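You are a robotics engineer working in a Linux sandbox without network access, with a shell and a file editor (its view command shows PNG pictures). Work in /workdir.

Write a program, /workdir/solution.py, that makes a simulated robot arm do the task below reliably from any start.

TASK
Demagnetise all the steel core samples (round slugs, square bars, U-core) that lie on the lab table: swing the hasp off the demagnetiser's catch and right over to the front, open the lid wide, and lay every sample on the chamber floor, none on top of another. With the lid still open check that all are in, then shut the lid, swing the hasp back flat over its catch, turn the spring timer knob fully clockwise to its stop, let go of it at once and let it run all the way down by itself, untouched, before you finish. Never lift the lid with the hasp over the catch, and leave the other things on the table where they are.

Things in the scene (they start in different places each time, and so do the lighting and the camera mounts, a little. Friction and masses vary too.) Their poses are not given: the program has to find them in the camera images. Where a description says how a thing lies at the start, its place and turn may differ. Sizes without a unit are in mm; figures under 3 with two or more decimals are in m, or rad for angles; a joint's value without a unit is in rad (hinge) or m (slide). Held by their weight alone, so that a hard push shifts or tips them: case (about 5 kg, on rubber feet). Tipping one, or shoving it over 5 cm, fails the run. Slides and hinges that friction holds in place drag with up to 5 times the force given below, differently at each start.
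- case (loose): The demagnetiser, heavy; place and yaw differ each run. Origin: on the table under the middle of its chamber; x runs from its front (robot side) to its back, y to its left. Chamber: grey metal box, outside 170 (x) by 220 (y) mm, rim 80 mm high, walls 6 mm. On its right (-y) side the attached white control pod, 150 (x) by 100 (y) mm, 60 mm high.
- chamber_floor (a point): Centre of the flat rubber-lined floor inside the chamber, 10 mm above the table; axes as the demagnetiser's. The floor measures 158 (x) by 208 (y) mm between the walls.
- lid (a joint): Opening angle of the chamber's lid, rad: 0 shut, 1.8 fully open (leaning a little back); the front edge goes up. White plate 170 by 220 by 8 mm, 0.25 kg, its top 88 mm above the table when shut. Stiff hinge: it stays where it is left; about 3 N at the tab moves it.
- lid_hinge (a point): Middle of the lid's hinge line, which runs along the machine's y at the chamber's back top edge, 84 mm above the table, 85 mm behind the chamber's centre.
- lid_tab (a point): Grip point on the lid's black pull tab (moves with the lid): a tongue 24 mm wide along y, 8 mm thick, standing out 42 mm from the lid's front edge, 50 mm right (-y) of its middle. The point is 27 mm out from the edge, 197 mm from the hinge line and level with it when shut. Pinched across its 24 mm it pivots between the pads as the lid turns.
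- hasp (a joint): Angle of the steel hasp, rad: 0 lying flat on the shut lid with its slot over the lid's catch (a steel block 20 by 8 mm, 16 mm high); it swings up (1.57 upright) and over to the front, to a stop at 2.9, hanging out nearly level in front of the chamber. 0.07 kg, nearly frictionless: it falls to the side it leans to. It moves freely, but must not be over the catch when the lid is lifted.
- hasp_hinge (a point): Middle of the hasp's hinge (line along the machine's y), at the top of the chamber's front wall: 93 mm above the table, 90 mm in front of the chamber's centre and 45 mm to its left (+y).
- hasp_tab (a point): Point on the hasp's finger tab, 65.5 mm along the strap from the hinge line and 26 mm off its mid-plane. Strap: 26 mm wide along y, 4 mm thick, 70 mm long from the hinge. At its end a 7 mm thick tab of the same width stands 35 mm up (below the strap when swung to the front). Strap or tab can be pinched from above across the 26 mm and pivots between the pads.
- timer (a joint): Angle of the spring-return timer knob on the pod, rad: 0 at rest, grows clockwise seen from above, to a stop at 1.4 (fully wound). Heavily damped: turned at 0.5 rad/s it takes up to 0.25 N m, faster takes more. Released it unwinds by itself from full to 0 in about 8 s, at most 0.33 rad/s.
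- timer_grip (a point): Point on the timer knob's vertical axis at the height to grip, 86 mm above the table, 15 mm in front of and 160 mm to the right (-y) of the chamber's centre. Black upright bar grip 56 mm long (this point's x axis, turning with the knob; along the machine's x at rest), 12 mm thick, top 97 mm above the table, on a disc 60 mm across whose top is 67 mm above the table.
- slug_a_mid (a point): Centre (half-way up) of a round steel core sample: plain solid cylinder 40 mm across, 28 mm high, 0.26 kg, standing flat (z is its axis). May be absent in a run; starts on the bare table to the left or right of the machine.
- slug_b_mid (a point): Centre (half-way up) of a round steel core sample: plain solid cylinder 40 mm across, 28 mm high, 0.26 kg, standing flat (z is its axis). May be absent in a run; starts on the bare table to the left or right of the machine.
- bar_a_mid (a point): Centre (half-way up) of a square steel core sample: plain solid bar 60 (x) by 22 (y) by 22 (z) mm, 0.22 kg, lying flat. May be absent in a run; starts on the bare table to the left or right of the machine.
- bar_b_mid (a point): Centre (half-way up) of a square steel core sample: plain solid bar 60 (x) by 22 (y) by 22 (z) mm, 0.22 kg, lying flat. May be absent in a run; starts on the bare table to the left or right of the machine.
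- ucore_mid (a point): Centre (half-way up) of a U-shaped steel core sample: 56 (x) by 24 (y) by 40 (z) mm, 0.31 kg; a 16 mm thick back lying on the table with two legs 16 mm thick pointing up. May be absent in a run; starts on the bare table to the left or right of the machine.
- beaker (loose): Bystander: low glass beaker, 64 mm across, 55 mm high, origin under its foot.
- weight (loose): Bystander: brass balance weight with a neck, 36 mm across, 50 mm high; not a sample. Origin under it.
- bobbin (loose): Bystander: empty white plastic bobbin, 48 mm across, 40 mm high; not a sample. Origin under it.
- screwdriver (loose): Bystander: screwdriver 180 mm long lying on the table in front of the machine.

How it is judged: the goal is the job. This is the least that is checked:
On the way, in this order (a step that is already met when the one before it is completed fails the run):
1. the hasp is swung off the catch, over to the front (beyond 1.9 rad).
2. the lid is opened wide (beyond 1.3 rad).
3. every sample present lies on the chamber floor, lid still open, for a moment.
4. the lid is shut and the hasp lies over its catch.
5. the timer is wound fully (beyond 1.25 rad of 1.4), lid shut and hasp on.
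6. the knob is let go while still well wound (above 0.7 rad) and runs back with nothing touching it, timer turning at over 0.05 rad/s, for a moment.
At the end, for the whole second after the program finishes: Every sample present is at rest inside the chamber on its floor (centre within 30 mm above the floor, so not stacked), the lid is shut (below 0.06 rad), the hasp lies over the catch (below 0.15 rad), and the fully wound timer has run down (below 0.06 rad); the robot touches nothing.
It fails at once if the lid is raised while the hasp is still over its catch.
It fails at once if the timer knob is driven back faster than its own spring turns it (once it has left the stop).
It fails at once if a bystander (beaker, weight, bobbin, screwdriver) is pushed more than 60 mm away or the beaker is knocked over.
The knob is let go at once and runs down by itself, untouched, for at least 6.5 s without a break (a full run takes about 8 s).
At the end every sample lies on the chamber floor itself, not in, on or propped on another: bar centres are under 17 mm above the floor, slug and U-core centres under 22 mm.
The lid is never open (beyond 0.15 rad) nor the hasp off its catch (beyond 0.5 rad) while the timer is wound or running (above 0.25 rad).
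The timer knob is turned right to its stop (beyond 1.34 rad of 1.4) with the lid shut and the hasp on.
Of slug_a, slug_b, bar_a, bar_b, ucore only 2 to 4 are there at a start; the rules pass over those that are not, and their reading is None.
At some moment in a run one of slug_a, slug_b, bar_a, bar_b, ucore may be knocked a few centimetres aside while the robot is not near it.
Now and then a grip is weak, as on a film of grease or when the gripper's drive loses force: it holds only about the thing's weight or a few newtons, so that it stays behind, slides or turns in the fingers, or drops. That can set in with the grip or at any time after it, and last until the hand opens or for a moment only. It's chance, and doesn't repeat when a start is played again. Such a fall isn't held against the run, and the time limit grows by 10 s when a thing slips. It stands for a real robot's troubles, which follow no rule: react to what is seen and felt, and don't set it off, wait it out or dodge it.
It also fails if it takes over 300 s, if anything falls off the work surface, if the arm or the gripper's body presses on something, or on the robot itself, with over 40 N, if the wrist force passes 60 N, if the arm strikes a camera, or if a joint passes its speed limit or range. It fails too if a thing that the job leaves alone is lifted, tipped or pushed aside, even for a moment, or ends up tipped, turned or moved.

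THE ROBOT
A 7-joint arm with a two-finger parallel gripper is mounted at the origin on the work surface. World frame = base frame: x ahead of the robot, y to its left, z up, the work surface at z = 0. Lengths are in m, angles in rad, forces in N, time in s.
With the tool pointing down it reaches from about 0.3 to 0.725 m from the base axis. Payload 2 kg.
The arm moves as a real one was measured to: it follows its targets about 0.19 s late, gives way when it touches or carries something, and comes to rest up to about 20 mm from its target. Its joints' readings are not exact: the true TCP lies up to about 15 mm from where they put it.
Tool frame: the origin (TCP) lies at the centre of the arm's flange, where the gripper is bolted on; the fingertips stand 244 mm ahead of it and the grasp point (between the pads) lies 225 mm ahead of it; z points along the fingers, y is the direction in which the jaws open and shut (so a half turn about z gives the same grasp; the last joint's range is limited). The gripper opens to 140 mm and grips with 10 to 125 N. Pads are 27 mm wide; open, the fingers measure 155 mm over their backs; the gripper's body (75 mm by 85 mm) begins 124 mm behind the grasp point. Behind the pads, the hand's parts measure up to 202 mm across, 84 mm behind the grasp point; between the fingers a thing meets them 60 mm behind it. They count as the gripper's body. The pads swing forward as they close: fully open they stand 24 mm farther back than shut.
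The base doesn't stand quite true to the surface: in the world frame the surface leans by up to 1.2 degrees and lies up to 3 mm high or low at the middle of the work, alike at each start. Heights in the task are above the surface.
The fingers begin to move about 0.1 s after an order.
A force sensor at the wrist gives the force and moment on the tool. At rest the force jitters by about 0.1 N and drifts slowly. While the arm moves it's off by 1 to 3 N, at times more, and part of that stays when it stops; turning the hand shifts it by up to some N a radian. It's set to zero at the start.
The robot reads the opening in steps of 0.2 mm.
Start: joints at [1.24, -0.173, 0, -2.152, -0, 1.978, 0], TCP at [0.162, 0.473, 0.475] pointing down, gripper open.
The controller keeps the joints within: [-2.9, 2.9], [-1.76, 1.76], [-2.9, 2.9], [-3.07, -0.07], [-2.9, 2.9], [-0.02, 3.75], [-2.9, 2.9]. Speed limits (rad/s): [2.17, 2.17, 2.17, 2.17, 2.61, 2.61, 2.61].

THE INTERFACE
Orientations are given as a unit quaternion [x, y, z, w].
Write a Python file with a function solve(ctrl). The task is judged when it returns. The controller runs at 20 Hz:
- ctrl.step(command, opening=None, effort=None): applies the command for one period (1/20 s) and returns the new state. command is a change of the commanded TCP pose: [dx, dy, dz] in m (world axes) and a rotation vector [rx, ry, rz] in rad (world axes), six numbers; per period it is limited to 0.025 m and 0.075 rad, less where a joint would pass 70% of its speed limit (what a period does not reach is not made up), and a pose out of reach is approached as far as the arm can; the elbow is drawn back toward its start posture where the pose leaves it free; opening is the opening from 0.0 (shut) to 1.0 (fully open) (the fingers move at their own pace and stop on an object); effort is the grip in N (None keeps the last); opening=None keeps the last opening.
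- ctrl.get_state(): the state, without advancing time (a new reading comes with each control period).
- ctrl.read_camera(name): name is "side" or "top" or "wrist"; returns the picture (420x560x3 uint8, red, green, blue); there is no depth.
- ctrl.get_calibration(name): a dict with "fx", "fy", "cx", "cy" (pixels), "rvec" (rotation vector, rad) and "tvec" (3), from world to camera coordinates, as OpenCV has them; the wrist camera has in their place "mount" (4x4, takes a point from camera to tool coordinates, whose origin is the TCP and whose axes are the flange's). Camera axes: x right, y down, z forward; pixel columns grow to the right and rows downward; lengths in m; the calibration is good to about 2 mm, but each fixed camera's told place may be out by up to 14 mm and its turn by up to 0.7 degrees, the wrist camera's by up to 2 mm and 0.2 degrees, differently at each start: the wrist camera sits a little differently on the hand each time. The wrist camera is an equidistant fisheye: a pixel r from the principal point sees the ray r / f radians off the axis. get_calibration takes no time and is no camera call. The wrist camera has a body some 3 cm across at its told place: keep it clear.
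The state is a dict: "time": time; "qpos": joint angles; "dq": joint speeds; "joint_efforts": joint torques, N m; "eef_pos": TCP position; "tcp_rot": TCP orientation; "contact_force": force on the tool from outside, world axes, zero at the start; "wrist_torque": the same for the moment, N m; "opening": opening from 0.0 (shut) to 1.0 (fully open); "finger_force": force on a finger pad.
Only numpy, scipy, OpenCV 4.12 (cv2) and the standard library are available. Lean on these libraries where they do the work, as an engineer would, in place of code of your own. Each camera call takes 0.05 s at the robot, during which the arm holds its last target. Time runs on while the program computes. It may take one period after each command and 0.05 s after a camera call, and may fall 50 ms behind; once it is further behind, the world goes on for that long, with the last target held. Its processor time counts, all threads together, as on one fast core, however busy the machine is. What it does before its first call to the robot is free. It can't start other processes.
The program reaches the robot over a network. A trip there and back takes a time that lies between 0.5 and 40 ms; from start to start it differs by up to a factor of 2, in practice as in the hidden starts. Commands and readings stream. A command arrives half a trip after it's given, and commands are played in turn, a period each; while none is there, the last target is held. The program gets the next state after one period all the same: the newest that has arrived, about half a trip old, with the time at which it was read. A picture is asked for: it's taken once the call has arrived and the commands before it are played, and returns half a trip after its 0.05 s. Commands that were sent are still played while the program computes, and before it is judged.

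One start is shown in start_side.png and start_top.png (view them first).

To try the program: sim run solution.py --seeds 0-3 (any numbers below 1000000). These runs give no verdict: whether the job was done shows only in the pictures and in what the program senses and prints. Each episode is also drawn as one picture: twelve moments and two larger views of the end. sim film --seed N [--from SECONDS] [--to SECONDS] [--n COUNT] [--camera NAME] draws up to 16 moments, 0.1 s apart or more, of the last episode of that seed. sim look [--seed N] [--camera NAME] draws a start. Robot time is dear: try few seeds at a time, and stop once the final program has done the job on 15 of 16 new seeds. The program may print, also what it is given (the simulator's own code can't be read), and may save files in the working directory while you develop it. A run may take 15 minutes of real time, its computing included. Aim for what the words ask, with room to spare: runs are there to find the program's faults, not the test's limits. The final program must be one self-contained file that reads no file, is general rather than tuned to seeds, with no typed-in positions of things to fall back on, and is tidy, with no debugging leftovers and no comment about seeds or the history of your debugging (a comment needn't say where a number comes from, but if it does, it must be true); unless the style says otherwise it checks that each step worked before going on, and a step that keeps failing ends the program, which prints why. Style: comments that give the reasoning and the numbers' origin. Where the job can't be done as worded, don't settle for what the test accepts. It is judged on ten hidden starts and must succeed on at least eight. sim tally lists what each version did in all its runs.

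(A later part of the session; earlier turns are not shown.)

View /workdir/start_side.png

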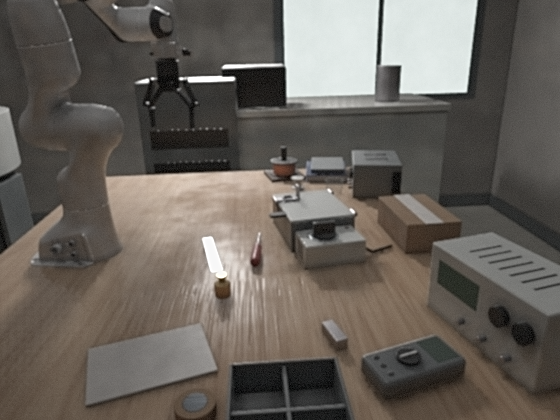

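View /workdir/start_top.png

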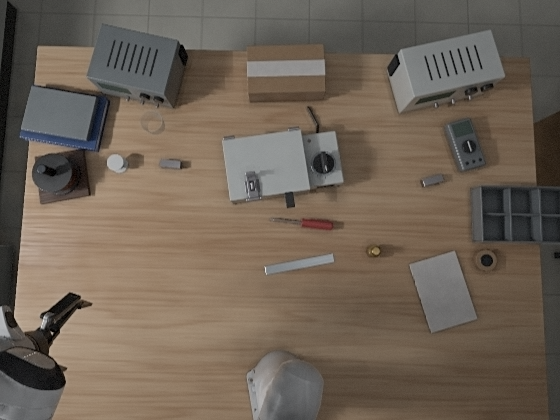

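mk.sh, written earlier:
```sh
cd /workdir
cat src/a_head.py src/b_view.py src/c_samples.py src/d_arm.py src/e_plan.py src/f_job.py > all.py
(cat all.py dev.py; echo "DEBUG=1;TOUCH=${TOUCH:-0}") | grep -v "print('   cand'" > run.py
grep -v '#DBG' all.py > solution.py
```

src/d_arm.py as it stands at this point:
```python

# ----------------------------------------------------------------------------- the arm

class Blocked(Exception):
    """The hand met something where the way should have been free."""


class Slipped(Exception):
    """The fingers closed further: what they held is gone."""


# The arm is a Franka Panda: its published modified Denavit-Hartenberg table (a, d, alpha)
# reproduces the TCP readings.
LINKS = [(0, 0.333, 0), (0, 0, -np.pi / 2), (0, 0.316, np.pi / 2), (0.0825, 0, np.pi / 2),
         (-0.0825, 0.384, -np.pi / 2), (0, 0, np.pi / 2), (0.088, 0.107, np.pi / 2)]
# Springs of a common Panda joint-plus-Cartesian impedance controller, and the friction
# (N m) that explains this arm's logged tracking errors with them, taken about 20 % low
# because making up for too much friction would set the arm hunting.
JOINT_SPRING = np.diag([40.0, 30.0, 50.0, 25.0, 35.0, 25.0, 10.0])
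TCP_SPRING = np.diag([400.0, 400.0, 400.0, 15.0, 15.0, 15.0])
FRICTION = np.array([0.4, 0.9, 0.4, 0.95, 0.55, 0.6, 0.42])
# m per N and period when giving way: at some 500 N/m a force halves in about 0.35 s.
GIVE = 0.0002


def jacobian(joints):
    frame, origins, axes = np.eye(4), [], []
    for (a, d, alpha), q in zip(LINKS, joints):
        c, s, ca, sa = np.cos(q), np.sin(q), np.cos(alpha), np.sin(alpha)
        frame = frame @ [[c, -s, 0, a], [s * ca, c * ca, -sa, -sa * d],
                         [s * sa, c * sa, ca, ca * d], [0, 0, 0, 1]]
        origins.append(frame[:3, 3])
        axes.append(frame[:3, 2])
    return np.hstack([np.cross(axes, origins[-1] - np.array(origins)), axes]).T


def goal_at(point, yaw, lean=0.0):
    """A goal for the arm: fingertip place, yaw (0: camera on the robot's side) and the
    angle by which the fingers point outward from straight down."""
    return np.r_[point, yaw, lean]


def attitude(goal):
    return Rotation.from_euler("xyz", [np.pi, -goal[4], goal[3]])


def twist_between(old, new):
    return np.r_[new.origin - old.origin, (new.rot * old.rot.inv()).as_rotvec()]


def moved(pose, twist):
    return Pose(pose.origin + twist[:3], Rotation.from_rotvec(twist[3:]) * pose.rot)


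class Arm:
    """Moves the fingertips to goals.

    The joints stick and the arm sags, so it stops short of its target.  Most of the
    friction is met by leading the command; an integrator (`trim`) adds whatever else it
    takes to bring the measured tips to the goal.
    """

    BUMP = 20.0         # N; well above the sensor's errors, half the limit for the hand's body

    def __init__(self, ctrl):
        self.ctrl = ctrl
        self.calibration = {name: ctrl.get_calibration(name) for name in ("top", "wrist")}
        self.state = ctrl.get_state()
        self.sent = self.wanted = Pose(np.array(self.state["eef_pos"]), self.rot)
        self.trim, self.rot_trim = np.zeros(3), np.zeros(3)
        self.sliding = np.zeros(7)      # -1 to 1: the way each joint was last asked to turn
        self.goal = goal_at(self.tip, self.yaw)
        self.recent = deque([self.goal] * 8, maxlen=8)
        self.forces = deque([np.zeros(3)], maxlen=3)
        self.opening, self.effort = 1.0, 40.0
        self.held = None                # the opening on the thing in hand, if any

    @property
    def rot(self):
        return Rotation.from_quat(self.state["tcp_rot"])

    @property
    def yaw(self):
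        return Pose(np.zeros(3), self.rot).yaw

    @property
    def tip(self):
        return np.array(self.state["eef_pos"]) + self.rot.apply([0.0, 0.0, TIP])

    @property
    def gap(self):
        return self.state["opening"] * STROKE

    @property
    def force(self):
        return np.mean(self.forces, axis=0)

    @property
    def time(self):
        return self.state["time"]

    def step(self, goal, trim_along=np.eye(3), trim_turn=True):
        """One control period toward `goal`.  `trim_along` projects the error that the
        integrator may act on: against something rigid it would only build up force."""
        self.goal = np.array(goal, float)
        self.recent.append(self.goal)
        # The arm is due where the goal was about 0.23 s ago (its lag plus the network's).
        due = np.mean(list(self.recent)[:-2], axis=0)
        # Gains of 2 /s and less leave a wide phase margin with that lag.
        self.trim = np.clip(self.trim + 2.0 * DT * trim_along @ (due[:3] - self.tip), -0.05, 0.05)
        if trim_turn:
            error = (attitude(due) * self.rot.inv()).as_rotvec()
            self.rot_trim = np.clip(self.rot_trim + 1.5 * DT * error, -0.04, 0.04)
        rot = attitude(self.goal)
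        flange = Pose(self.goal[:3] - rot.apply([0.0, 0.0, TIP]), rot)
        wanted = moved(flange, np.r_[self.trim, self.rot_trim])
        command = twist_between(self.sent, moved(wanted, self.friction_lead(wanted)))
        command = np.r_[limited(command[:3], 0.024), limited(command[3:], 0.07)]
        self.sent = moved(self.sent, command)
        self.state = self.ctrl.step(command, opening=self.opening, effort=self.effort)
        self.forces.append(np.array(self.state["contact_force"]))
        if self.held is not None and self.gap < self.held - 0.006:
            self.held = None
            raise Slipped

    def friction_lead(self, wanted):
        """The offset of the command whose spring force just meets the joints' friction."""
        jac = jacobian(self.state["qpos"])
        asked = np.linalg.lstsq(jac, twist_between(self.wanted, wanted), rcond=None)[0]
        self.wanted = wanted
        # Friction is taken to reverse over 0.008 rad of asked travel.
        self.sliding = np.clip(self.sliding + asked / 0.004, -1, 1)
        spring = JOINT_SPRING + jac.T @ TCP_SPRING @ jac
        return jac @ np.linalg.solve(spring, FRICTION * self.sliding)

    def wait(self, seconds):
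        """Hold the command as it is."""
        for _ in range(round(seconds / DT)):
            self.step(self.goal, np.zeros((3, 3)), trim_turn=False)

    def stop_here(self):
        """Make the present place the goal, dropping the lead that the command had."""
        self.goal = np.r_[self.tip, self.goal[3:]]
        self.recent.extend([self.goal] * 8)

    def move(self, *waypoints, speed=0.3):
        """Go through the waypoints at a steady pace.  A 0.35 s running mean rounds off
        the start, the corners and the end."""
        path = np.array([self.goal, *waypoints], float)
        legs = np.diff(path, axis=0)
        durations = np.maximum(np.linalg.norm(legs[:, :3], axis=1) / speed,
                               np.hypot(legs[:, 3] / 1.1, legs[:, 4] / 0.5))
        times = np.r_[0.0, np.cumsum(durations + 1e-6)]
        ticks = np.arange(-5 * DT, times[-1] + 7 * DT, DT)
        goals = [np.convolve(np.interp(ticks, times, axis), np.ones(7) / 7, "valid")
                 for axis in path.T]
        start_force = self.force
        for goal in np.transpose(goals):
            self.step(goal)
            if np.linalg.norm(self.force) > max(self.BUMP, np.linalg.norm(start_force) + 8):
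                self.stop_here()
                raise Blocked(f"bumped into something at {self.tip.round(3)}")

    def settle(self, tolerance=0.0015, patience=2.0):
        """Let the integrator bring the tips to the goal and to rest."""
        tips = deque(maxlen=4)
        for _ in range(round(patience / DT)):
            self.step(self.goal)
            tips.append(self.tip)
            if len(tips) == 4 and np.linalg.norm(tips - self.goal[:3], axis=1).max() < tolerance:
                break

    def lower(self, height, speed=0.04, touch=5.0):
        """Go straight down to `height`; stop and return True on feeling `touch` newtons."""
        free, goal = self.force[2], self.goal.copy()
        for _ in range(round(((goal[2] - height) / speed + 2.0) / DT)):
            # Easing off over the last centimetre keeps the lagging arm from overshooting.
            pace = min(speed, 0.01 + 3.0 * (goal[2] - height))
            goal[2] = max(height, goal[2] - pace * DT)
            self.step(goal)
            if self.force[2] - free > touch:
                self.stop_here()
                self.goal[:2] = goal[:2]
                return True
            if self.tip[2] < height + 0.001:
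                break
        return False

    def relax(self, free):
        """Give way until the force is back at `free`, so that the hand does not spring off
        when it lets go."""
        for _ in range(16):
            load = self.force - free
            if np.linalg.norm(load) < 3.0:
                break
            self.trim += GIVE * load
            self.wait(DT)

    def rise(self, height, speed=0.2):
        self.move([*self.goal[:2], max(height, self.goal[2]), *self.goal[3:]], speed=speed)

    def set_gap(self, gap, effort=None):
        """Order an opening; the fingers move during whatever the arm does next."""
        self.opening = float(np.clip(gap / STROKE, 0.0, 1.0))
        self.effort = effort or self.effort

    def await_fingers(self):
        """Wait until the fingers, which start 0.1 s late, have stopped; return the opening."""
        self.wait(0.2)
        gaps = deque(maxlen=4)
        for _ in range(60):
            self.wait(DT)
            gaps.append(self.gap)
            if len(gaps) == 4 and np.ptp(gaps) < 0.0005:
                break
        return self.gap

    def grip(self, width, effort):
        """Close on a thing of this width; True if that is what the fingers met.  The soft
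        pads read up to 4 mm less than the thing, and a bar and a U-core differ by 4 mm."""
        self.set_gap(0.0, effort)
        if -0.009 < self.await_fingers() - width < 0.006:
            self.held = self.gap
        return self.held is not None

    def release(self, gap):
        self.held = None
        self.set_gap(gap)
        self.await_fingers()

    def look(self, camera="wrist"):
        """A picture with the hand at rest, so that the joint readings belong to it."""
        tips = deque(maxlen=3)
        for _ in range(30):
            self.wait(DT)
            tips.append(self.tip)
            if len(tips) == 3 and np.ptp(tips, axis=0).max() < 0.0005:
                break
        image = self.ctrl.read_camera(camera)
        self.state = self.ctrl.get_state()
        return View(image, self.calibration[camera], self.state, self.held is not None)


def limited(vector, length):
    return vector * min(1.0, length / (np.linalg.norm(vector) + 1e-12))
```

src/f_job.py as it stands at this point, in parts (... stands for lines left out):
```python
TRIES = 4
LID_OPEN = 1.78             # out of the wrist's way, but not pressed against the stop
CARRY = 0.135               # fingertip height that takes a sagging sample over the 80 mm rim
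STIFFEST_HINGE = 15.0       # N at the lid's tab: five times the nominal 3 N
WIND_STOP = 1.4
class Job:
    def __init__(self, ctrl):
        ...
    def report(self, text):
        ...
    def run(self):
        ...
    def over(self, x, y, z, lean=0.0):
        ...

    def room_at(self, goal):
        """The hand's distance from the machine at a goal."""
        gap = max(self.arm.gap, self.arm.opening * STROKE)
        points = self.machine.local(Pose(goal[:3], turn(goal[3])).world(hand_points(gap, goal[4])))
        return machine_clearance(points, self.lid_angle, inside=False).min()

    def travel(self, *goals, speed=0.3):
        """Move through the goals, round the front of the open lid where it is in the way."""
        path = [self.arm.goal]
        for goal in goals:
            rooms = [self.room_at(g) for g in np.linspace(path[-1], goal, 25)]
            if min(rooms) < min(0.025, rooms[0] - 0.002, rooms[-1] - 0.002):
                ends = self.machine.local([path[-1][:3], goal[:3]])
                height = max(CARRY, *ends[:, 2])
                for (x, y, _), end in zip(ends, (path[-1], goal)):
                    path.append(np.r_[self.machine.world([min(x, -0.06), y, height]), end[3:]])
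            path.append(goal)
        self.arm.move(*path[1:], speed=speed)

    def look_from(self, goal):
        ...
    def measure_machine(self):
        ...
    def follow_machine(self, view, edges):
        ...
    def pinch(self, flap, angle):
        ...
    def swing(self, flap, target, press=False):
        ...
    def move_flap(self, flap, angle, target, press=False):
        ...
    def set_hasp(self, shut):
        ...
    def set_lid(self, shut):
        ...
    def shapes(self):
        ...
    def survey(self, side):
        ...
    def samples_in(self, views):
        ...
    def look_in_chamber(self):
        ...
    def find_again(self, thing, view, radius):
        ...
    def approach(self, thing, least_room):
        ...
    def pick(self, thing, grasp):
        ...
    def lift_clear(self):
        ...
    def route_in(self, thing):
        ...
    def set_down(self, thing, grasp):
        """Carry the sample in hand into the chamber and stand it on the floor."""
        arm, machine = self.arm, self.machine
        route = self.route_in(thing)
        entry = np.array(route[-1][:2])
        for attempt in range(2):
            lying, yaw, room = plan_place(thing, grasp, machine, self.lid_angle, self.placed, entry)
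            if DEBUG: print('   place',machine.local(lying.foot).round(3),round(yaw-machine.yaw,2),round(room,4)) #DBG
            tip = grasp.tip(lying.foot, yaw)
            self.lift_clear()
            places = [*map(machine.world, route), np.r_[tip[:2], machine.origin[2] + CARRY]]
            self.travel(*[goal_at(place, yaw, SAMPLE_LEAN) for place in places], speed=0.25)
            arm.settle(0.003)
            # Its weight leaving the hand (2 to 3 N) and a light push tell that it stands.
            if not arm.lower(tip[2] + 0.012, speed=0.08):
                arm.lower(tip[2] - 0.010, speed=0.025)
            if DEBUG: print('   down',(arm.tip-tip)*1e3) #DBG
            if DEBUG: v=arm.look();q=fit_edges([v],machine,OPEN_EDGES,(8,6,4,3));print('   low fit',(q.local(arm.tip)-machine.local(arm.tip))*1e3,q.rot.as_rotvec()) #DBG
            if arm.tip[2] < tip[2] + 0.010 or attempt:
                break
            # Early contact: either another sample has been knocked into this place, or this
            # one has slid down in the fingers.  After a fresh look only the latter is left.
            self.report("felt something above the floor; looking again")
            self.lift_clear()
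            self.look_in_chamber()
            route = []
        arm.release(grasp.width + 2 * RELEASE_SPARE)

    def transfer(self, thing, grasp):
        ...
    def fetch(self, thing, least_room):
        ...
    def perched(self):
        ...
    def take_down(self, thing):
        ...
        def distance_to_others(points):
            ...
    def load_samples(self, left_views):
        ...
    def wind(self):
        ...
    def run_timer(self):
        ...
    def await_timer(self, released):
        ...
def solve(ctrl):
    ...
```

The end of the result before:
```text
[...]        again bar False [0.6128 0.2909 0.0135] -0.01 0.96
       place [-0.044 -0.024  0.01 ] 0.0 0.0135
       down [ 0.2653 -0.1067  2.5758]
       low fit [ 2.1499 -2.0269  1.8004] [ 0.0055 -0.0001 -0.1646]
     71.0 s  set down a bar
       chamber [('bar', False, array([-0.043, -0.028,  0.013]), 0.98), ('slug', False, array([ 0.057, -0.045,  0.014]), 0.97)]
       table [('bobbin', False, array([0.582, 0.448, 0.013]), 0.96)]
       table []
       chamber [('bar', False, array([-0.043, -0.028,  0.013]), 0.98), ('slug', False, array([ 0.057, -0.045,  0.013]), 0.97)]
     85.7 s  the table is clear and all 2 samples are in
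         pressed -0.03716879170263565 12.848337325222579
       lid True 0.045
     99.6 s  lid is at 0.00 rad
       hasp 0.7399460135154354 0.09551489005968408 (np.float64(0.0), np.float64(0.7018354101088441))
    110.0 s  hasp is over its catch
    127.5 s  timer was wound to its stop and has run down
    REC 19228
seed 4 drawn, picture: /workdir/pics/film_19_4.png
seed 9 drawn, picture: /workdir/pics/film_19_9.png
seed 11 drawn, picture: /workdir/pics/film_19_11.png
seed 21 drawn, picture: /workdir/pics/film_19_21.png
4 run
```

```bash
cd /workdir; cat > t9.py <<'E'
import pickle,sys,numpy as np
np.set_printoptions(precision=2,suppress=True,linewidth=200)
lim=np.array([2.17]*4+[2.61]*3)
for tag in sys.argv[1:]:
    D=pickle.load(open(f'd/r{tag}.pk','rb'));L=D['log'];last=-9
    print(tag,'max trim',np.abs([l[1] for l in L]).max(0)*1e3,'q range',np.min([l[2]['qpos'] for l in L],0),np.max([l[2]['qpos'] for l in L],0))
    r=np.array([abs(l[2]['dq'])/lim for l in L]);m=r.max(1)
    for i in range(len(L)):
        if m[i]>.5 and m[i]==m[max(0,i-15):i+15].max(): print('  %.1f'%L[i][2]['time'],r[i].argmax(),m[i].round(2),L[i][0],'q4',L[i][2]['qpos'][3].round(2))
    T=np.array([l[2]['time'] for l in L]);print('  trim x at looks',[int(L[min(np.searchsorted(T,s['time']),len(L)-1)][1][0]*1e3) for n,im,s in D['shots']])
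E
python3 t9.py 78709 53819 19228; sim film --seed 21 --from 44 --to 55 --n 12 --camera wrist
```

View /workdir/pics/film_19_11.png

```text
78709 max trim [47.45 13.1  32.79] q range [-0.93 -0.45 -0.35 -2.65 -0.17  1.73 -1.12] [ 1.24  0.72  0.46 -1.08  0.14  2.78  2.31]
  16.9 3 0.52 [ 0.64  0.05  0.19 -0.17  0.  ] q4 -1.89
  18.8 3 0.73 [ 0.52  0.01  0.13 -0.17  0.25] q4 -2.36
  65.7 6 0.51 [ 0.41 -0.49  0.14 -0.29  0.12] q4 -1.91
  93.5 3 0.62 [ 0.67  0.04  0.2  -0.17  0.  ] q4 -1.78
  112.1 3 0.63 [ 0.67  0.04  0.2  -0.17  0.  ] q4 -1.81
  138.2 3 0.61 [ 0.71  0.01  0.34 -0.17  0.25] q4 -1.69
  trim x at looks [0, 6, 7, 2, -8, 13, -29, -23, -22, -34, -19, -24, -23, -22, -24, -22, -37, -26, -15, -17, -21, -11, -16, -25, -8, -25, -9, -1, -18, -17, -21, -7, -7, -7, -7, -7, -7]
53819 max trim [42.89 15.47 35.97] q range [-0.86 -0.54 -0.34 -2.74 -0.17  1.73 -0.73] [ 1.24  0.64  0.36 -1.22  0.14  2.81  1.85]
  17.7 3 0.52 [ 0.6  -0.08  0.19 -0.19  0.  ] q4 -2.06
  19.4 3 0.7 [ 0.47 -0.11  0.15 -0.19  0.25] q4 -2.37
  45.0 6 0.53 [ 0.41 -0.37  0.14 -0.26  0.12] q4 -2.19
  71.9 3 0.61 [ 0.63 -0.09  0.19 -0.19  0.  ] q4 -1.95
  90.4 3 0.61 [ 0.63 -0.09  0.19 -0.19  0.  ] q4 -1.96
  101.3 6 0.54 [ 0.57  0.09  0.14 -0.41  0.12] q4 -2.14
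  134.2 3 0.52 [ 0.67 -0.12  0.34 -0.19  0.25] q4 -1.82
  trim x at looks [0, 6, 7, -1, -2, 12, -18, -11, -7, -22, -11, -12, -9, -11, -9, -14, -10, -3, -5, -15, -10, -3, -12, -8, -8, -9, -6, -21, -3, -20, -8, 2, -14, -12, -15, -3, -3, -3, -3, -3, -3]
19228 max trim [35.6  11.69 34.34] q range [-0.5  -0.61 -0.38 -2.8  -0.23  1.67 -0.69] [ 1.24  0.64  0.29 -1.07  0.13  2.76  2.1 ]
  19.3 3 0.68 [ 0.45  0.09  0.16 -0.17  0.25] q4 -2.39
  34.3 3 0.58 [ 0.58 -0.33  0.24  0.    0.  ] q4 -1.66
  48.6 6 0.55 [ 0.57  0.25  0.14 -0.29  0.12] q4 -1.88
  73.1 3 0.6 [ 0.61  0.11  0.2  -0.17  0.  ] q4 -2.0
  trim x at looks [0, 5, 6, -9, -10, 9, -12, -5, 6, -13, 0, -7, -4, -5, -1, -6, -4, 1, 0, -16, 0, -14, -2, 5, -10, -9, -10, -1, -1, -1, -1, -1]
picture: /workdir/pics/part_4_21.png
```

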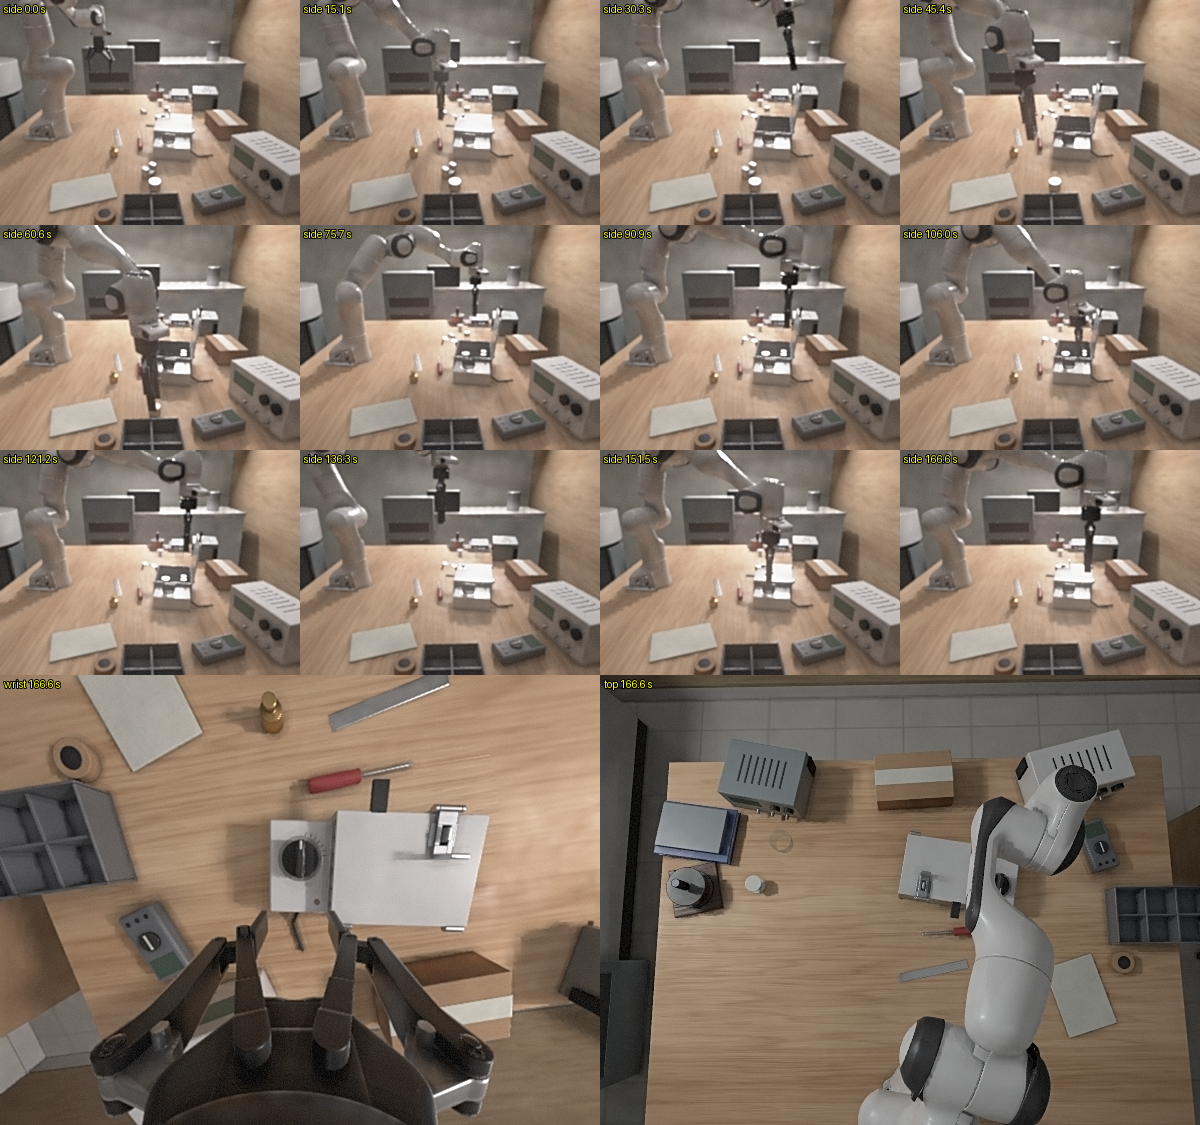

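View /workdir/pics/part_4_21.png

```bash
cd /workdir; python3 - <<'E'
def sub(s,a,b):
    assert a in s,a
    return s.replace(a,b)
s=open('src/d_arm.py').read()
s=sub(s,'''        rot = attitude(self.goal)
        flange = Pose(self.goal[:3] - rot.apply([0.0, 0.0, TIP]), rot)
        wanted = moved(flange, np.r_[self.trim, self.rot_trim])
        command = twist_between(self.sent, moved(wanted, self.friction_lead(wanted)))
        command = np.r_[limited(command[:3], 0.024), limited(command[3:], 0.07)]
''','''        jac = jacobian(self.state["qpos"])
        wanted = moved(flange_at(self.goal), np.r_[self.trim, self.rot_trim])
        command = twist_between(self.sent, moved(wanted, self.friction_lead(jac, wanted)))
        # The controller drops what exceeds its limits (0.025 m, 0.075 rad, 70 % of a joint's
        # 2.17 rad/s).  Staying under them keeps `sent` true; the rest follows next period.
        fastest = abs(np.linalg.lstsq(jac, command, rcond=None)[0]).max() / DT
        command /= max(1.0, np.linalg.norm(command[:3]) / 0.024,
                       np.linalg.norm(command[3:]) / 0.07, fastest / 1.25)
''')
s=sub(s,'''    def friction_lead(self, wanted):''','''    def friction_lead(self, jac, wanted):''')
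s=sub(s,'''friction."""
        jac = jacobian(self.state["qpos"])
''','''friction."""
''')
s=sub(s,'''def twist_between''','''def flange_at(goal):
    rot = attitude(goal)
    return Pose(goal[:3] - rot.apply([0.0, 0.0, TIP]), rot)


def twist_between''')
a=s.index("        legs = np.diff(path"); b=s.index("        times = np.r_")
s=s[:a]+'''        legs = np.diff(path, axis=0)
        flange_legs = np.diff([flange_at(goal).origin for goal in path], axis=0)
        durations = np.max([np.linalg.norm(legs[:, :3], axis=1) / speed,
                            np.linalg.norm(flange_legs, axis=1) / speed,
                            abs(legs[:, 3]) / 1.0], axis=0)     # 1 rad/s about the vertical
'''+s[b:]
s=sub(s,"def move(self, *waypoints, speed=0.3)","def move(self, *waypoints, speed=0.27)")
s=sub(s,"-0.05, 0.05)","-0.07, 0.07)")
open('src/d_arm.py','w').write(s)
s=open('src/f_job.py').read()
s=sub(s,"def travel(self, *goals, speed=0.3)","def travel(self, *goals, speed=0.27)")
s=sub(s,"arm.lower(tip[2] + 0.012, speed=0.08)","arm.lower(tip[2] + 0.014, speed=0.08)")
s=sub(s,"if arm.tip[2] < tip[2] + 0.010 or attempt","if arm.tip[2] < tip[2] + 0.014 or attempt")
s='\n'.join(l for l in s.split('\n') if 'low fit' not in l)
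open('src/f_job.py','w').write(s)
E
cat > inject.py <<'E'

# ---- fault injection for testing the recovery paths: opens the fingers briefly
_step=_Rec.step; _st=dict(n={},left=0,t0=None,key=None,gap=0)
def _inj(s,cmd,opening=None,effort=None):
    f=_sys._getframe(1); a=f.f_locals['self']; names=[]; g=f; loc={}
    while g: names.append(g.f_code.co_name); loc[g.f_code.co_name]=g.f_locals; g=g.f_back
    if a.held is None: _st['key']=None
    elif _st['key'] is None:
        kind=loc['transfer']['thing'].shape.kind if 'transfer' in loc else loc['move_flap']['flap'].name if 'move_flap' in loc else 'knob'
        k=_st['n'][kind]=_st['n'].get(kind,0)+1; _st['key']=(kind,k); _st['t0']=a.time; _st['done']=False
    if _st['key'] in PLAN and not _st['done']:
        job=loc['run']['self']; p=job.machine.local(a.tip)
        if PLAN[_st['key']](a.time-_st['t0'],p): _st['done']=True;_st['left']=12;_st['gap']=(a.gap+.007)/STROKE;print('  INJECT',_st['key'],p)
    if _st['left']>0: _st['left']-=1; opening=_st['gap']
    st=s.c.step(cmd,opening=opening,effort=effort)
    s.D['log'].append((a.goal.copy(),a.trim.copy(),st,names[1],opening)); return st
_Rec.step=_inj
E
bash mk.sh; (cat run.py inject.py; cat <<'E'
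PLAN={('hasp',1):lambda t,p:t>.9,('lid',1):lambda t,p:t>2.2,('U-core',1):lambda t,p:p[2]>.12 and p[0]<-.12 and p[1]>-.2,('slug',1):lambda t,p:p[2]>.12 and abs(p[1])<.2,('bar',1):lambda t,p:t>0.05,('knob',1):lambda t,p:t>1.5,('lid',3):lambda t,p:t>3}
E
) > runi.py; sim run runi.py --seeds 8,10 > o.txt; grep -v "^       *[-0-9]\.[0-9]* [-0-9]\.\|   knob 0" o.txt
```

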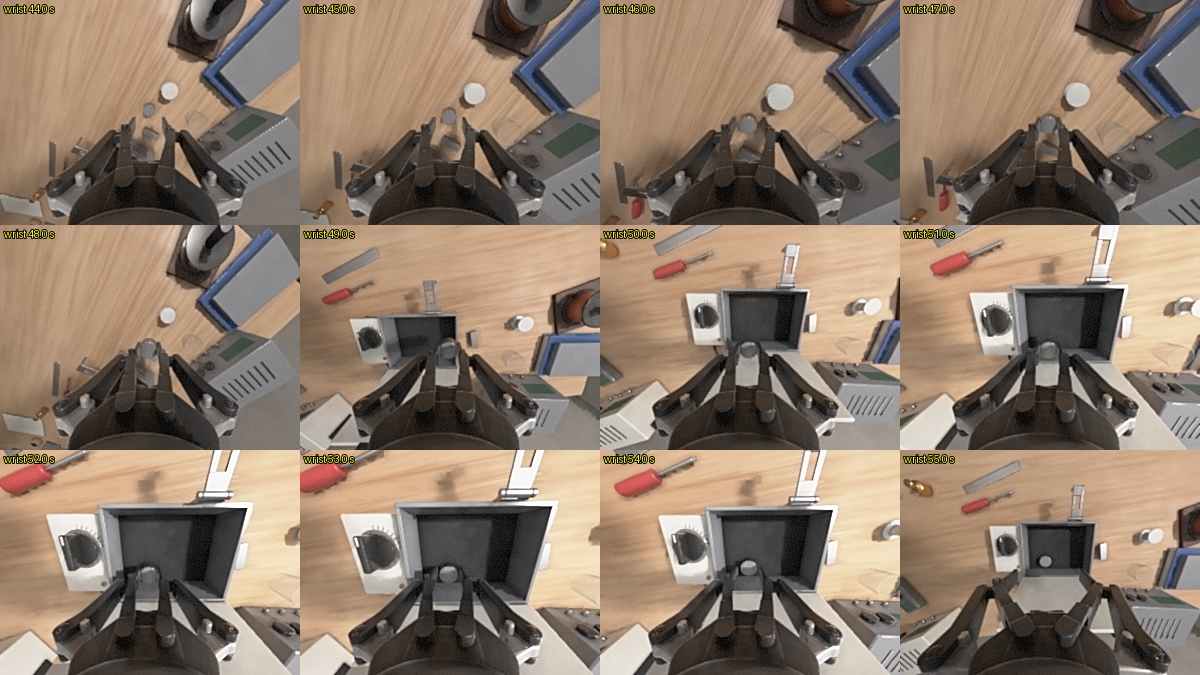

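```text
seed 8: stopped at 310.01 s: out of time (310.01 s, 14.67 s of it while the program computed)
  peaks (forces smoothed over 0.04 s; joint_speed as a share of its limit): {'wrist_N': 17.95, 'joint_speed': 0.51}
  printed:
      7.8 s  machine at [0.553 0.037 0.007], yaw 0.08
      INJECT ('hasp', 1) [-0.0448  0.0466  0.132 ]
     12.8 s  the hasp slipped out of the fingers
       hasp 0.7712861588857707 0.1680261741564112 (np.float64(0.0), np.float64(0.7244758235598073))
       hasp 0.08503029647382718 0.6689479050127048 (np.float64(2.625), np.float64(0.7327990485626517))
     24.9 s  hasp is off, at the front
      INJECT ('lid', 1) [-0.0628 -0.0504  0.1956]
     31.6 s  the lid slipped out of the fingers
       lid False 0.75
       lid True 1.71
     44.8 s  lid is at 1.71 rad
       chamber []
       table [('bar', False, array([ 0.418, -0.347,  0.008]), 0.93)]
       table [('U-core', False, array([0.393, 0.433, 0.006]), 0.95), ('slug', False, array([0.604, 0.26 , 0.012]), 0.94), ('bobbin', False, array([0.595, 0.425, 0.013]), 0.96)]
       again bar False [ 0.418  -0.3463  0.0113] 0.82 0.98
        grasp [0.8189 0.     0.022  0.042  0.0687]
       again bar False [ 0.417  -0.3482  0.0118] 0.82 0.98
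       place [0.036 0.044 0.01 ] 0.0 0.0122
      INJECT ('bar', 1) [-0.1654 -0.3716  0.0093]
     57.8 s  the bar slipped out at -0.16, -0.37, 0.05 from the machine
       chamber []
       again bar False [ 0.4192 -0.3477  0.013 ] 0.82 0.98
        grasp [0.8193 0.     0.022  0.042  0.0687]
       again bar False [ 0.418  -0.3495  0.0125] 0.82 0.98
       place [0.036 0.044 0.01 ] 0.0 0.0122
       down [ 0.5614 -0.5501  8.085 ]
     78.1 s  set down a bar
       chamber [('bar', False, array([0.041, 0.037, 0.015]), 0.96)]
       again U-core False [0.3998 0.5053 0.013 ] 2.36 0.96
        grasp [0.7904 0.     0.056  0.076  0.277 ]
       again U-core False [0.3978 0.5066 0.0136] 2.36 0.94
       place [ 0.04  -0.028  0.01 ] 0.0 0.0117
       down [-0.2124  0.3345 -1.3426]
     97.1 s  set down a U-core
       chamber [('bar', False, array([0.041, 0.037, 0.015]), 0.97), ('U-core', False, array([ 0.037, -0.032,  0.019]), 0.85)]
       again slug False [0.603  0.2594 0.0167] -0.03 0.98
        grasp [0.     0.     0.04   0.06   0.0261]
       again slug False [0.6008 0.262  0.019 ] 2.04 0.98
       place [-0.044 -0.036  0.01 ] 0.0 0.0115
      INJECT ('slug', 1) [0.049  0.1975 0.1329]
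    110.3 s  the slug slipped out at -0.04, 0.01, 0.14 from the machine
       chamber [('bar', False, array([0.042, 0.037, 0.016]), 0.96), ('U-core', False, array([ 0.037, -0.032,  0.019]), 0.83)]
       table [('slug', False, array([0.527, 0.177, 0.009]), 0.92), ('bobbin', False, array([0.595, 0.425, 0.013]), 0.96)]
       table [('slug', True, array([ 0.324, -0.589, -0.002]), 0.78)]
       chamber [('bar', False, array([0.041, 0.037, 0.015]), 0.96), ('U-core', False, array([ 0.037, -0.032,  0.019]), 0.82)]
       again slug False [0.5279 0.1761 0.0145] 1.21 0.95
        grasp [-1.5708  0.      0.04    0.06    0.0115]
       again slug False [0.5294 0.1818 0.0186] -0.02 0.94
       place [-0.044 -0.036  0.01 ] 0.0 0.0115
       down [0.4317 0.5049 4.7993]
    140.7 s  set down a slug
       chamber [('slug', False, array([-0.045, -0.039,  0.018]), 0.95), ('bar', False, array([0.041, 0.037, 0.017]), 0.96), ('U-core', False, array([ 0.037, -0.032,  0.018]), 0.81)]
       again slug True [ 0.324  -0.5919  0.0012] 2.38 0.86
        grasp [-0.7531  0.      0.028   0.04    0.0146]
       again slug True [ 0.3234 -0.5882  0.0027] 2.39 0.86
       touched in pick 21.22465418619471
    153.0 s  missed the slug
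       chamber [('slug', False, array([-0.045, -0.039,  0.017]), 0.95), ('bar', False, array([0.041, 0.037, 0.015]), 0.96), ('U-core', False, array([ 0.037, -0.032,  0.017]), 0.78)]
       again slug True [ 0.3238 -0.5921  0.0033] 2.35 0.87
        grasp [-0.7942  0.      0.028   0.04    0.0162]
       again slug True [ 0.3232 -0.588   0.0039] 2.37 0.87
       touched in pick 19.297453176042687
    168.0 s  missed the slug
       chamber [('slug', False, array([-0.045, -0.039,  0.017]), 0.95), ('bar', False, array([0.041, 0.037, 0.015]), 0.96), ('U-core', False, array([ 0.037, -0.032,  0.018]), 0.79)]
       again slug True [ 0.3237 -0.5923  0.0046] 2.36 0.86
        grasp [-0.7785  0.      0.028   0.04    0.0164]
       again slug True [ 0.3227 -0.5876  0.0055] 2.37 0.87
       touched in pick 17.487042634126556
    182.6 s  missed the slug
       chamber [('slug', False, array([-0.045, -0.039,  0.017]), 0.95), ('bar', False, array([0.041, 0.037, 0.015]), 0.96), ('U-core', False, array([ 0.037, -0.032,  0.018]), 0.79)]
       table [('bobbin', False, array([0.596, 0.425, 0.011]), 0.96)]
       table [('slug', True, array([ 0.324, -0.589, -0.003]), 0.79)]
       chamber [('slug', False, array([-0.045, -0.039,  0.017]), 0.95), ('bar', False, array([0.041, 0.037, 0.014]), 0.97), ('U-core', False, array([ 0.037, -0.032,  0.018]), 0.79)]
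       again slug True [ 0.3244 -0.5918  0.0002] 0.81 0.86
        grasp [0.8066 0.     0.028  0.048  0.0233]
       again slug True [ 0.3222 -0.5945  0.0011] 2.36 0.86
       touched in pick 20.70358347445746
    209.1 s  missed the slug
       chamber [('slug', False, array([-0.045, -0.039,  0.018]), 0.95), ('bar', False, array([0.041, 0.037, 0.014]), 0.97), ('U-core', False, array([ 0.037, -0.032,  0.016]), 0.78)]
       again slug True [ 0.3238 -0.5922  0.0025] 2.39 0.87
        grasp [-0.7478  0.      0.028   0.04    0.0167]
       again slug True [ 0.3232 -0.5883  0.0033] 2.36 0.86
       touched in pick 20.21308692847499
    224.0 s  missed the slug
       chamber [('slug', False, array([-0.045, -0.039,  0.017]), 0.95), ('bar', False, array([0.041, 0.037, 0.015]), 0.96), ('U-core', False, array([ 0.037, -0.032,  0.018]), 0.79)]
       again slug True [ 0.3236 -0.5922  0.0046] 2.38 0.88
        grasp [-0.7593  0.      0.028   0.04    0.0166]
       again slug True [ 0.3228 -0.5879  0.005 ] 2.36 0.87
       touched in pick 17.90560600385885
    238.5 s  missed the slug
       chamber [('slug', False, array([-0.045, -0.039,  0.017]), 0.95), ('bar', False, array([0.041, 0.037, 0.015]), 0.96), ('U-core', False, array([ 0.037, -0.032,  0.018]), 0.79)]
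       table [('bobbin', False, array([0.596, 0.425, 0.011]), 0.96)]
       table [('slug', True, array([ 0.324, -0.589, -0.003]), 0.78)]
       chamber [('slug', False, array([-0.045, -0.039,  0.017]), 0.95), ('bar', False, array([0.041, 0.037, 0.014]), 0.97), ('U-core', False, array([ 0.037, -0.032,  0.018]), 0.78)]
       again slug True [ 0.3244 -0.5919  0.0001] 2.35 0.85
        grasp [-0.7878  0.      0.028   0.04    0.0164]
       again slug True [ 0.3238 -0.5884  0.0017] 2.37 0.86
       touched in pick 22.223359557763082
    266.5 s  missed the slug
       chamber [('slug', False, array([-0.045, -0.039,  0.017]), 0.95), ('bar', False, array([0.041, 0.037, 0.015]), 0.96), ('U-core', False, array([ 0.037, -0.032,  0.018]), 0.79)]
       again slug True [ 0.3239 -0.5922  0.0024] 2.35 0.86
        grasp [-0.7954  0.      0.028   0.04    0.0162]
       again slug True [ 0.3234 -0.5882  0.0033] 2.36 0.87
       touched in pick 20.21822488649747
    281.3 s  missed the slug
       chamber [('slug', False, array([-0.045, -0.039,  0.017]), 0.95), ('bar', False, array([0.041, 0.037, 0.015]), 0.96), ('U-core', False, array([ 0.037, -0.032,  0.018]), 0.78)]
       again slug True [ 0.3236 -0.592   0.0043] 2.35 0.88
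        grasp [-0.7589  0.      0.028   0.04    0.0166]
       again slug True [ 0.3228 -0.588   0.0047] 2.36 0.87
       touched in pick 18.104324374834125
    295.8 s  missed the slug
       chamber [('slug', False, array([-0.045, -0.039,  0.017]), 0.94), ('bar', False, array([0.041, 0.037, 0.015]), 0.96), ('U-core', False, array([ 0.037, -0.032,  0.018]), 0.78)]
       table [('bobbin', False, array([0.596, 0.425, 0.011]), 0.96)]
seed 10: ran (297.7 s, 12.57 s of it while the program computed)
  peaks (forces smoothed over 0.04 s; joint_speed as a share of its limit): {'wrist_N': 13.99, 'joint_speed': 0.56}
  printed:
      7.8 s  machine at [0.611 0.044 0.006], yaw -0.15
      INJECT ('hasp', 1) [-0.0402  0.048   0.1279]
     13.0 s  the hasp slipped out of the fingers
       hasp 0.7366412264629475 0.09067434477574617 (np.float64(0.0), np.float64(0.6955219009547557))
       hasp 0.08347851095847714 0.6407382557693037 (np.float64(2.61), np.float64(0.7302949035051957))
     25.8 s  hasp is off, at the front
      INJECT ('lid', 1) [-0.0598 -0.049   0.1969]
     32.6 s  the lid slipped out of the fingers
       lid False 0.765
       lid True 1.7249999999999999
     45.3 s  lid is at 1.72 rad
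       chamber []
       table []
       table [('slug', False, array([0.445, 0.49 , 0.006]), 0.95), ('bar', False, array([0.429, 0.225, 0.005]), 0.95), ('bobbin', False, array([0.581, 0.47 , 0.011]), 0.96)]
       again slug False [0.4852 0.4826 0.0109] 0.01 0.98
        grasp [0.2618 0.     0.04   0.06   0.0334]
       again slug False [0.4841 0.4838 0.0145] 2.04 0.99
       place [ 0.048 -0.036  0.01 ] 0.0 0.011
      INJECT ('slug', 1) [-0.0663  0.1897  0.1385]
     65.0 s  the slug slipped out at 0.03, 0.01, 0.14 from the machine
       chamber []
       again bar False [0.4298 0.2253 0.0082] 0.27 0.97
        grasp [0.2648 0.     0.022  0.042  0.0331]
       again bar False [0.4284 0.2273 0.0102] 0.26 0.98
       place [0.036 0.044 0.01 ] 0.0 0.0122
      INJECT ('bar', 1) [-0.2057  0.1564  0.0118]
     74.8 s  the bar slipped out at -0.20, 0.16, 0.05 from the machine
       chamber []
       again bar False [0.4308 0.2223 0.0095] 0.25 0.97
        grasp [0.2507 0.     0.022  0.042  0.0297]
       again bar False [0.4295 0.2242 0.011 ] 0.25 0.98
       place [0.036 0.044 0.01 ] 0.0 0.0122
       down [-0.0293  0.391   3.8293]
     92.8 s  set down a bar
       chamber [('bar', False, array([0.037, 0.038, 0.012]), 0.98)]
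       table [('slug', True, array([0.558, 0.217, 0.006]), 0.89), ('bobbin', False, array([0.582, 0.47 , 0.011]), 0.95)]
       table [('slug', True, array([ 0.326, -0.591, -0.002]), 0.79)]
       chamber [('bar', False, array([0.037, 0.038, 0.012]), 0.98)]
       again slug True [0.5566 0.2175 0.0064] 0.83 0.91
        grasp [0.8278 0.     0.028  0.04   0.006 ]
       again slug True [0.5562 0.219  0.0053] 0.86 0.92
       place [ 0.048 -0.04   0.01 ] 0.0 0.011
       down [-0.3029 -0.1083 -0.5189]
    123.8 s  set down a slug
       chamber [('bar', False, array([0.037, 0.038, 0.013]), 0.98), ('slug', True, array([ 0.049, -0.047,  0.009]), 0.81)]
       again slug True [ 0.3241 -0.5928  0.0018] 2.39 0.87
        grasp [-0.7516  0.      0.028   0.048   0.0224]
       again slug True [ 0.3228 -0.5891  0.0032] 2.39 0.87
       touched in pick 19.60294035082736
    135.5 s  missed the slug
       chamber [('bar', False, array([0.037, 0.038, 0.013]), 0.98), ('slug', True, array([ 0.049, -0.047,  0.009]), 0.81)]
       again slug True [ 0.3238 -0.593   0.0044] 2.35 0.88
        grasp [-0.7949  0.      0.028   0.048   0.0222]
       again slug True [ 0.3223 -0.5887  0.0052] 2.35 0.88
       touched in pick 16.921991886654283
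    150.1 s  missed the slug
       chamber [('bar', False, array([0.037, 0.038, 0.013]), 0.98), ('slug', True, array([ 0.049, -0.047,  0.009]), 0.81)]
       again slug True [ 0.3235 -0.5931  0.006 ] 2.36 0.88
        grasp [-0.7804  0.      0.028   0.048   0.0211]
       again slug True [ 0.322  -0.5885  0.0067] 2.35 0.88
       touched in pick 15.29389425639123
    164.8 s  missed the slug
       chamber [('bar', False, array([0.037, 0.038, 0.012]), 0.98), ('slug', True, array([ 0.049, -0.047,  0.009]), 0.81)]
       table [('bobbin', False, array([0.582, 0.47 , 0.009]), 0.94)]
       table [('slug', True, array([ 0.326, -0.591, -0.002]), 0.79)]
       chamber [('bar', False, array([0.037, 0.038, 0.012]), 0.98), ('slug', True, array([ 0.049, -0.047,  0.01 ]), 0.81)]
       again slug True [ 0.3244 -0.5928  0.0016] 2.37 0.87
        grasp [-0.7647  0.      0.028   0.048   0.0224]
       again slug True [ 0.323  -0.5892  0.003 ] 2.39 0.87
       touched in pick 19.748263176495772
    192.1 s  missed the slug
       chamber [('bar', False, array([0.037, 0.038, 0.013]), 0.98), ('slug', True, array([ 0.049, -0.047,  0.009]), 0.81)]
       again slug True [ 0.3238 -0.593   0.0041] 2.35 0.87
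        grasp [-0.7941  0.      0.028   0.048   0.0216]
       again slug True [ 0.3223 -0.5887  0.0052] 2.35 0.87
       touched in pick 17.03872006030339
    206.7 s  missed the slug
       chamber [('bar', False, array([0.037, 0.038, 0.012]), 0.98), ('slug', True, array([ 0.049, -0.047,  0.009]), 0.81)]
       again slug True [ 0.3235 -0.5931  0.006 ] 2.36 0.88
        grasp [-0.7817  0.      0.028   0.048   0.0211]
       again slug True [ 0.3219 -0.5884  0.0067] 2.34 0.88
       touched in pick 15.322833949333154
    221.4 s  missed the slug
       chamber [('bar', False, array([0.037, 0.038, 0.013]), 0.98), ('slug', True, array([ 0.049, -0.047,  0.009]), 0.81)]
       table [('bobbin', False, array([0.582, 0.47 , 0.009]), 0.94)]
       table [('slug', True, array([ 0.326, -0.591, -0.002]), 0.79)]
       chamber [('bar', False, array([0.037, 0.038, 0.013]), 0.98), ('slug', True, array([ 0.049, -0.047,  0.01 ]), 0.81)]
       again slug True [ 0.3243 -0.5929  0.0016] 2.36 0.87
        grasp [-0.7771  0.      0.028   0.048   0.0227]
       again slug True [ 0.3229 -0.5891  0.0031] 2.44 0.87
       touched in pick 19.673712217830907
    248.2 s  missed the slug
       chamber [('bar', False, array([0.037, 0.038, 0.013]), 0.98), ('slug', True, array([ 0.049, -0.047,  0.009]), 0.81)]
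       again slug True [ 0.3237 -0.593   0.0042] 2.35 0.88
        grasp [-0.8017  0.      0.028   0.048   0.0217]
       again slug True [ 0.3224 -0.5886  0.0051] 2.4 0.88
       touched in pick 17.059290068696832
    262.9 s  missed the slug
       chamber [('bar', False, array([0.037, 0.038, 0.013]), 0.98), ('slug', True, array([ 0.049, -0.047,  0.009]), 0.81)]
       again slug True [ 0.3235 -0.5931  0.0061] 2.36 0.88
        grasp [-0.7841  0.      0.028   0.048   0.0211]
       again slug True [ 0.3219 -0.5885  0.0067] 2.34 0.88
       touched in pick 15.293597180539356
    277.6 s  missed the slug
       chamber [('bar', False, array([0.037, 0.038, 0.013]), 0.98), ('slug', True, array([ 0.049, -0.047,  0.01 ]), 0.81)]
       table [('bobbin', False, array([0.582, 0.47 , 0.009]), 0.94)]
       table [('slug', True, array([ 0.326, -0.591, -0.002]), 0.79)]
       chamber [('bar', False, array([0.037, 0.038, 0.013]), 0.98), ('slug', True, array([ 0.049, -0.047,  0.009]), 0.81)]
    295.9 s  stopped: of 3 samples 2 are seen in the chamber and 1 on the table
    REC 79424
seed 8 drawn, picture: /workdir/pics/film_21_8.png
seed 10 drawn, picture: /workdir/pics/film_21_10.png
2 run
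```

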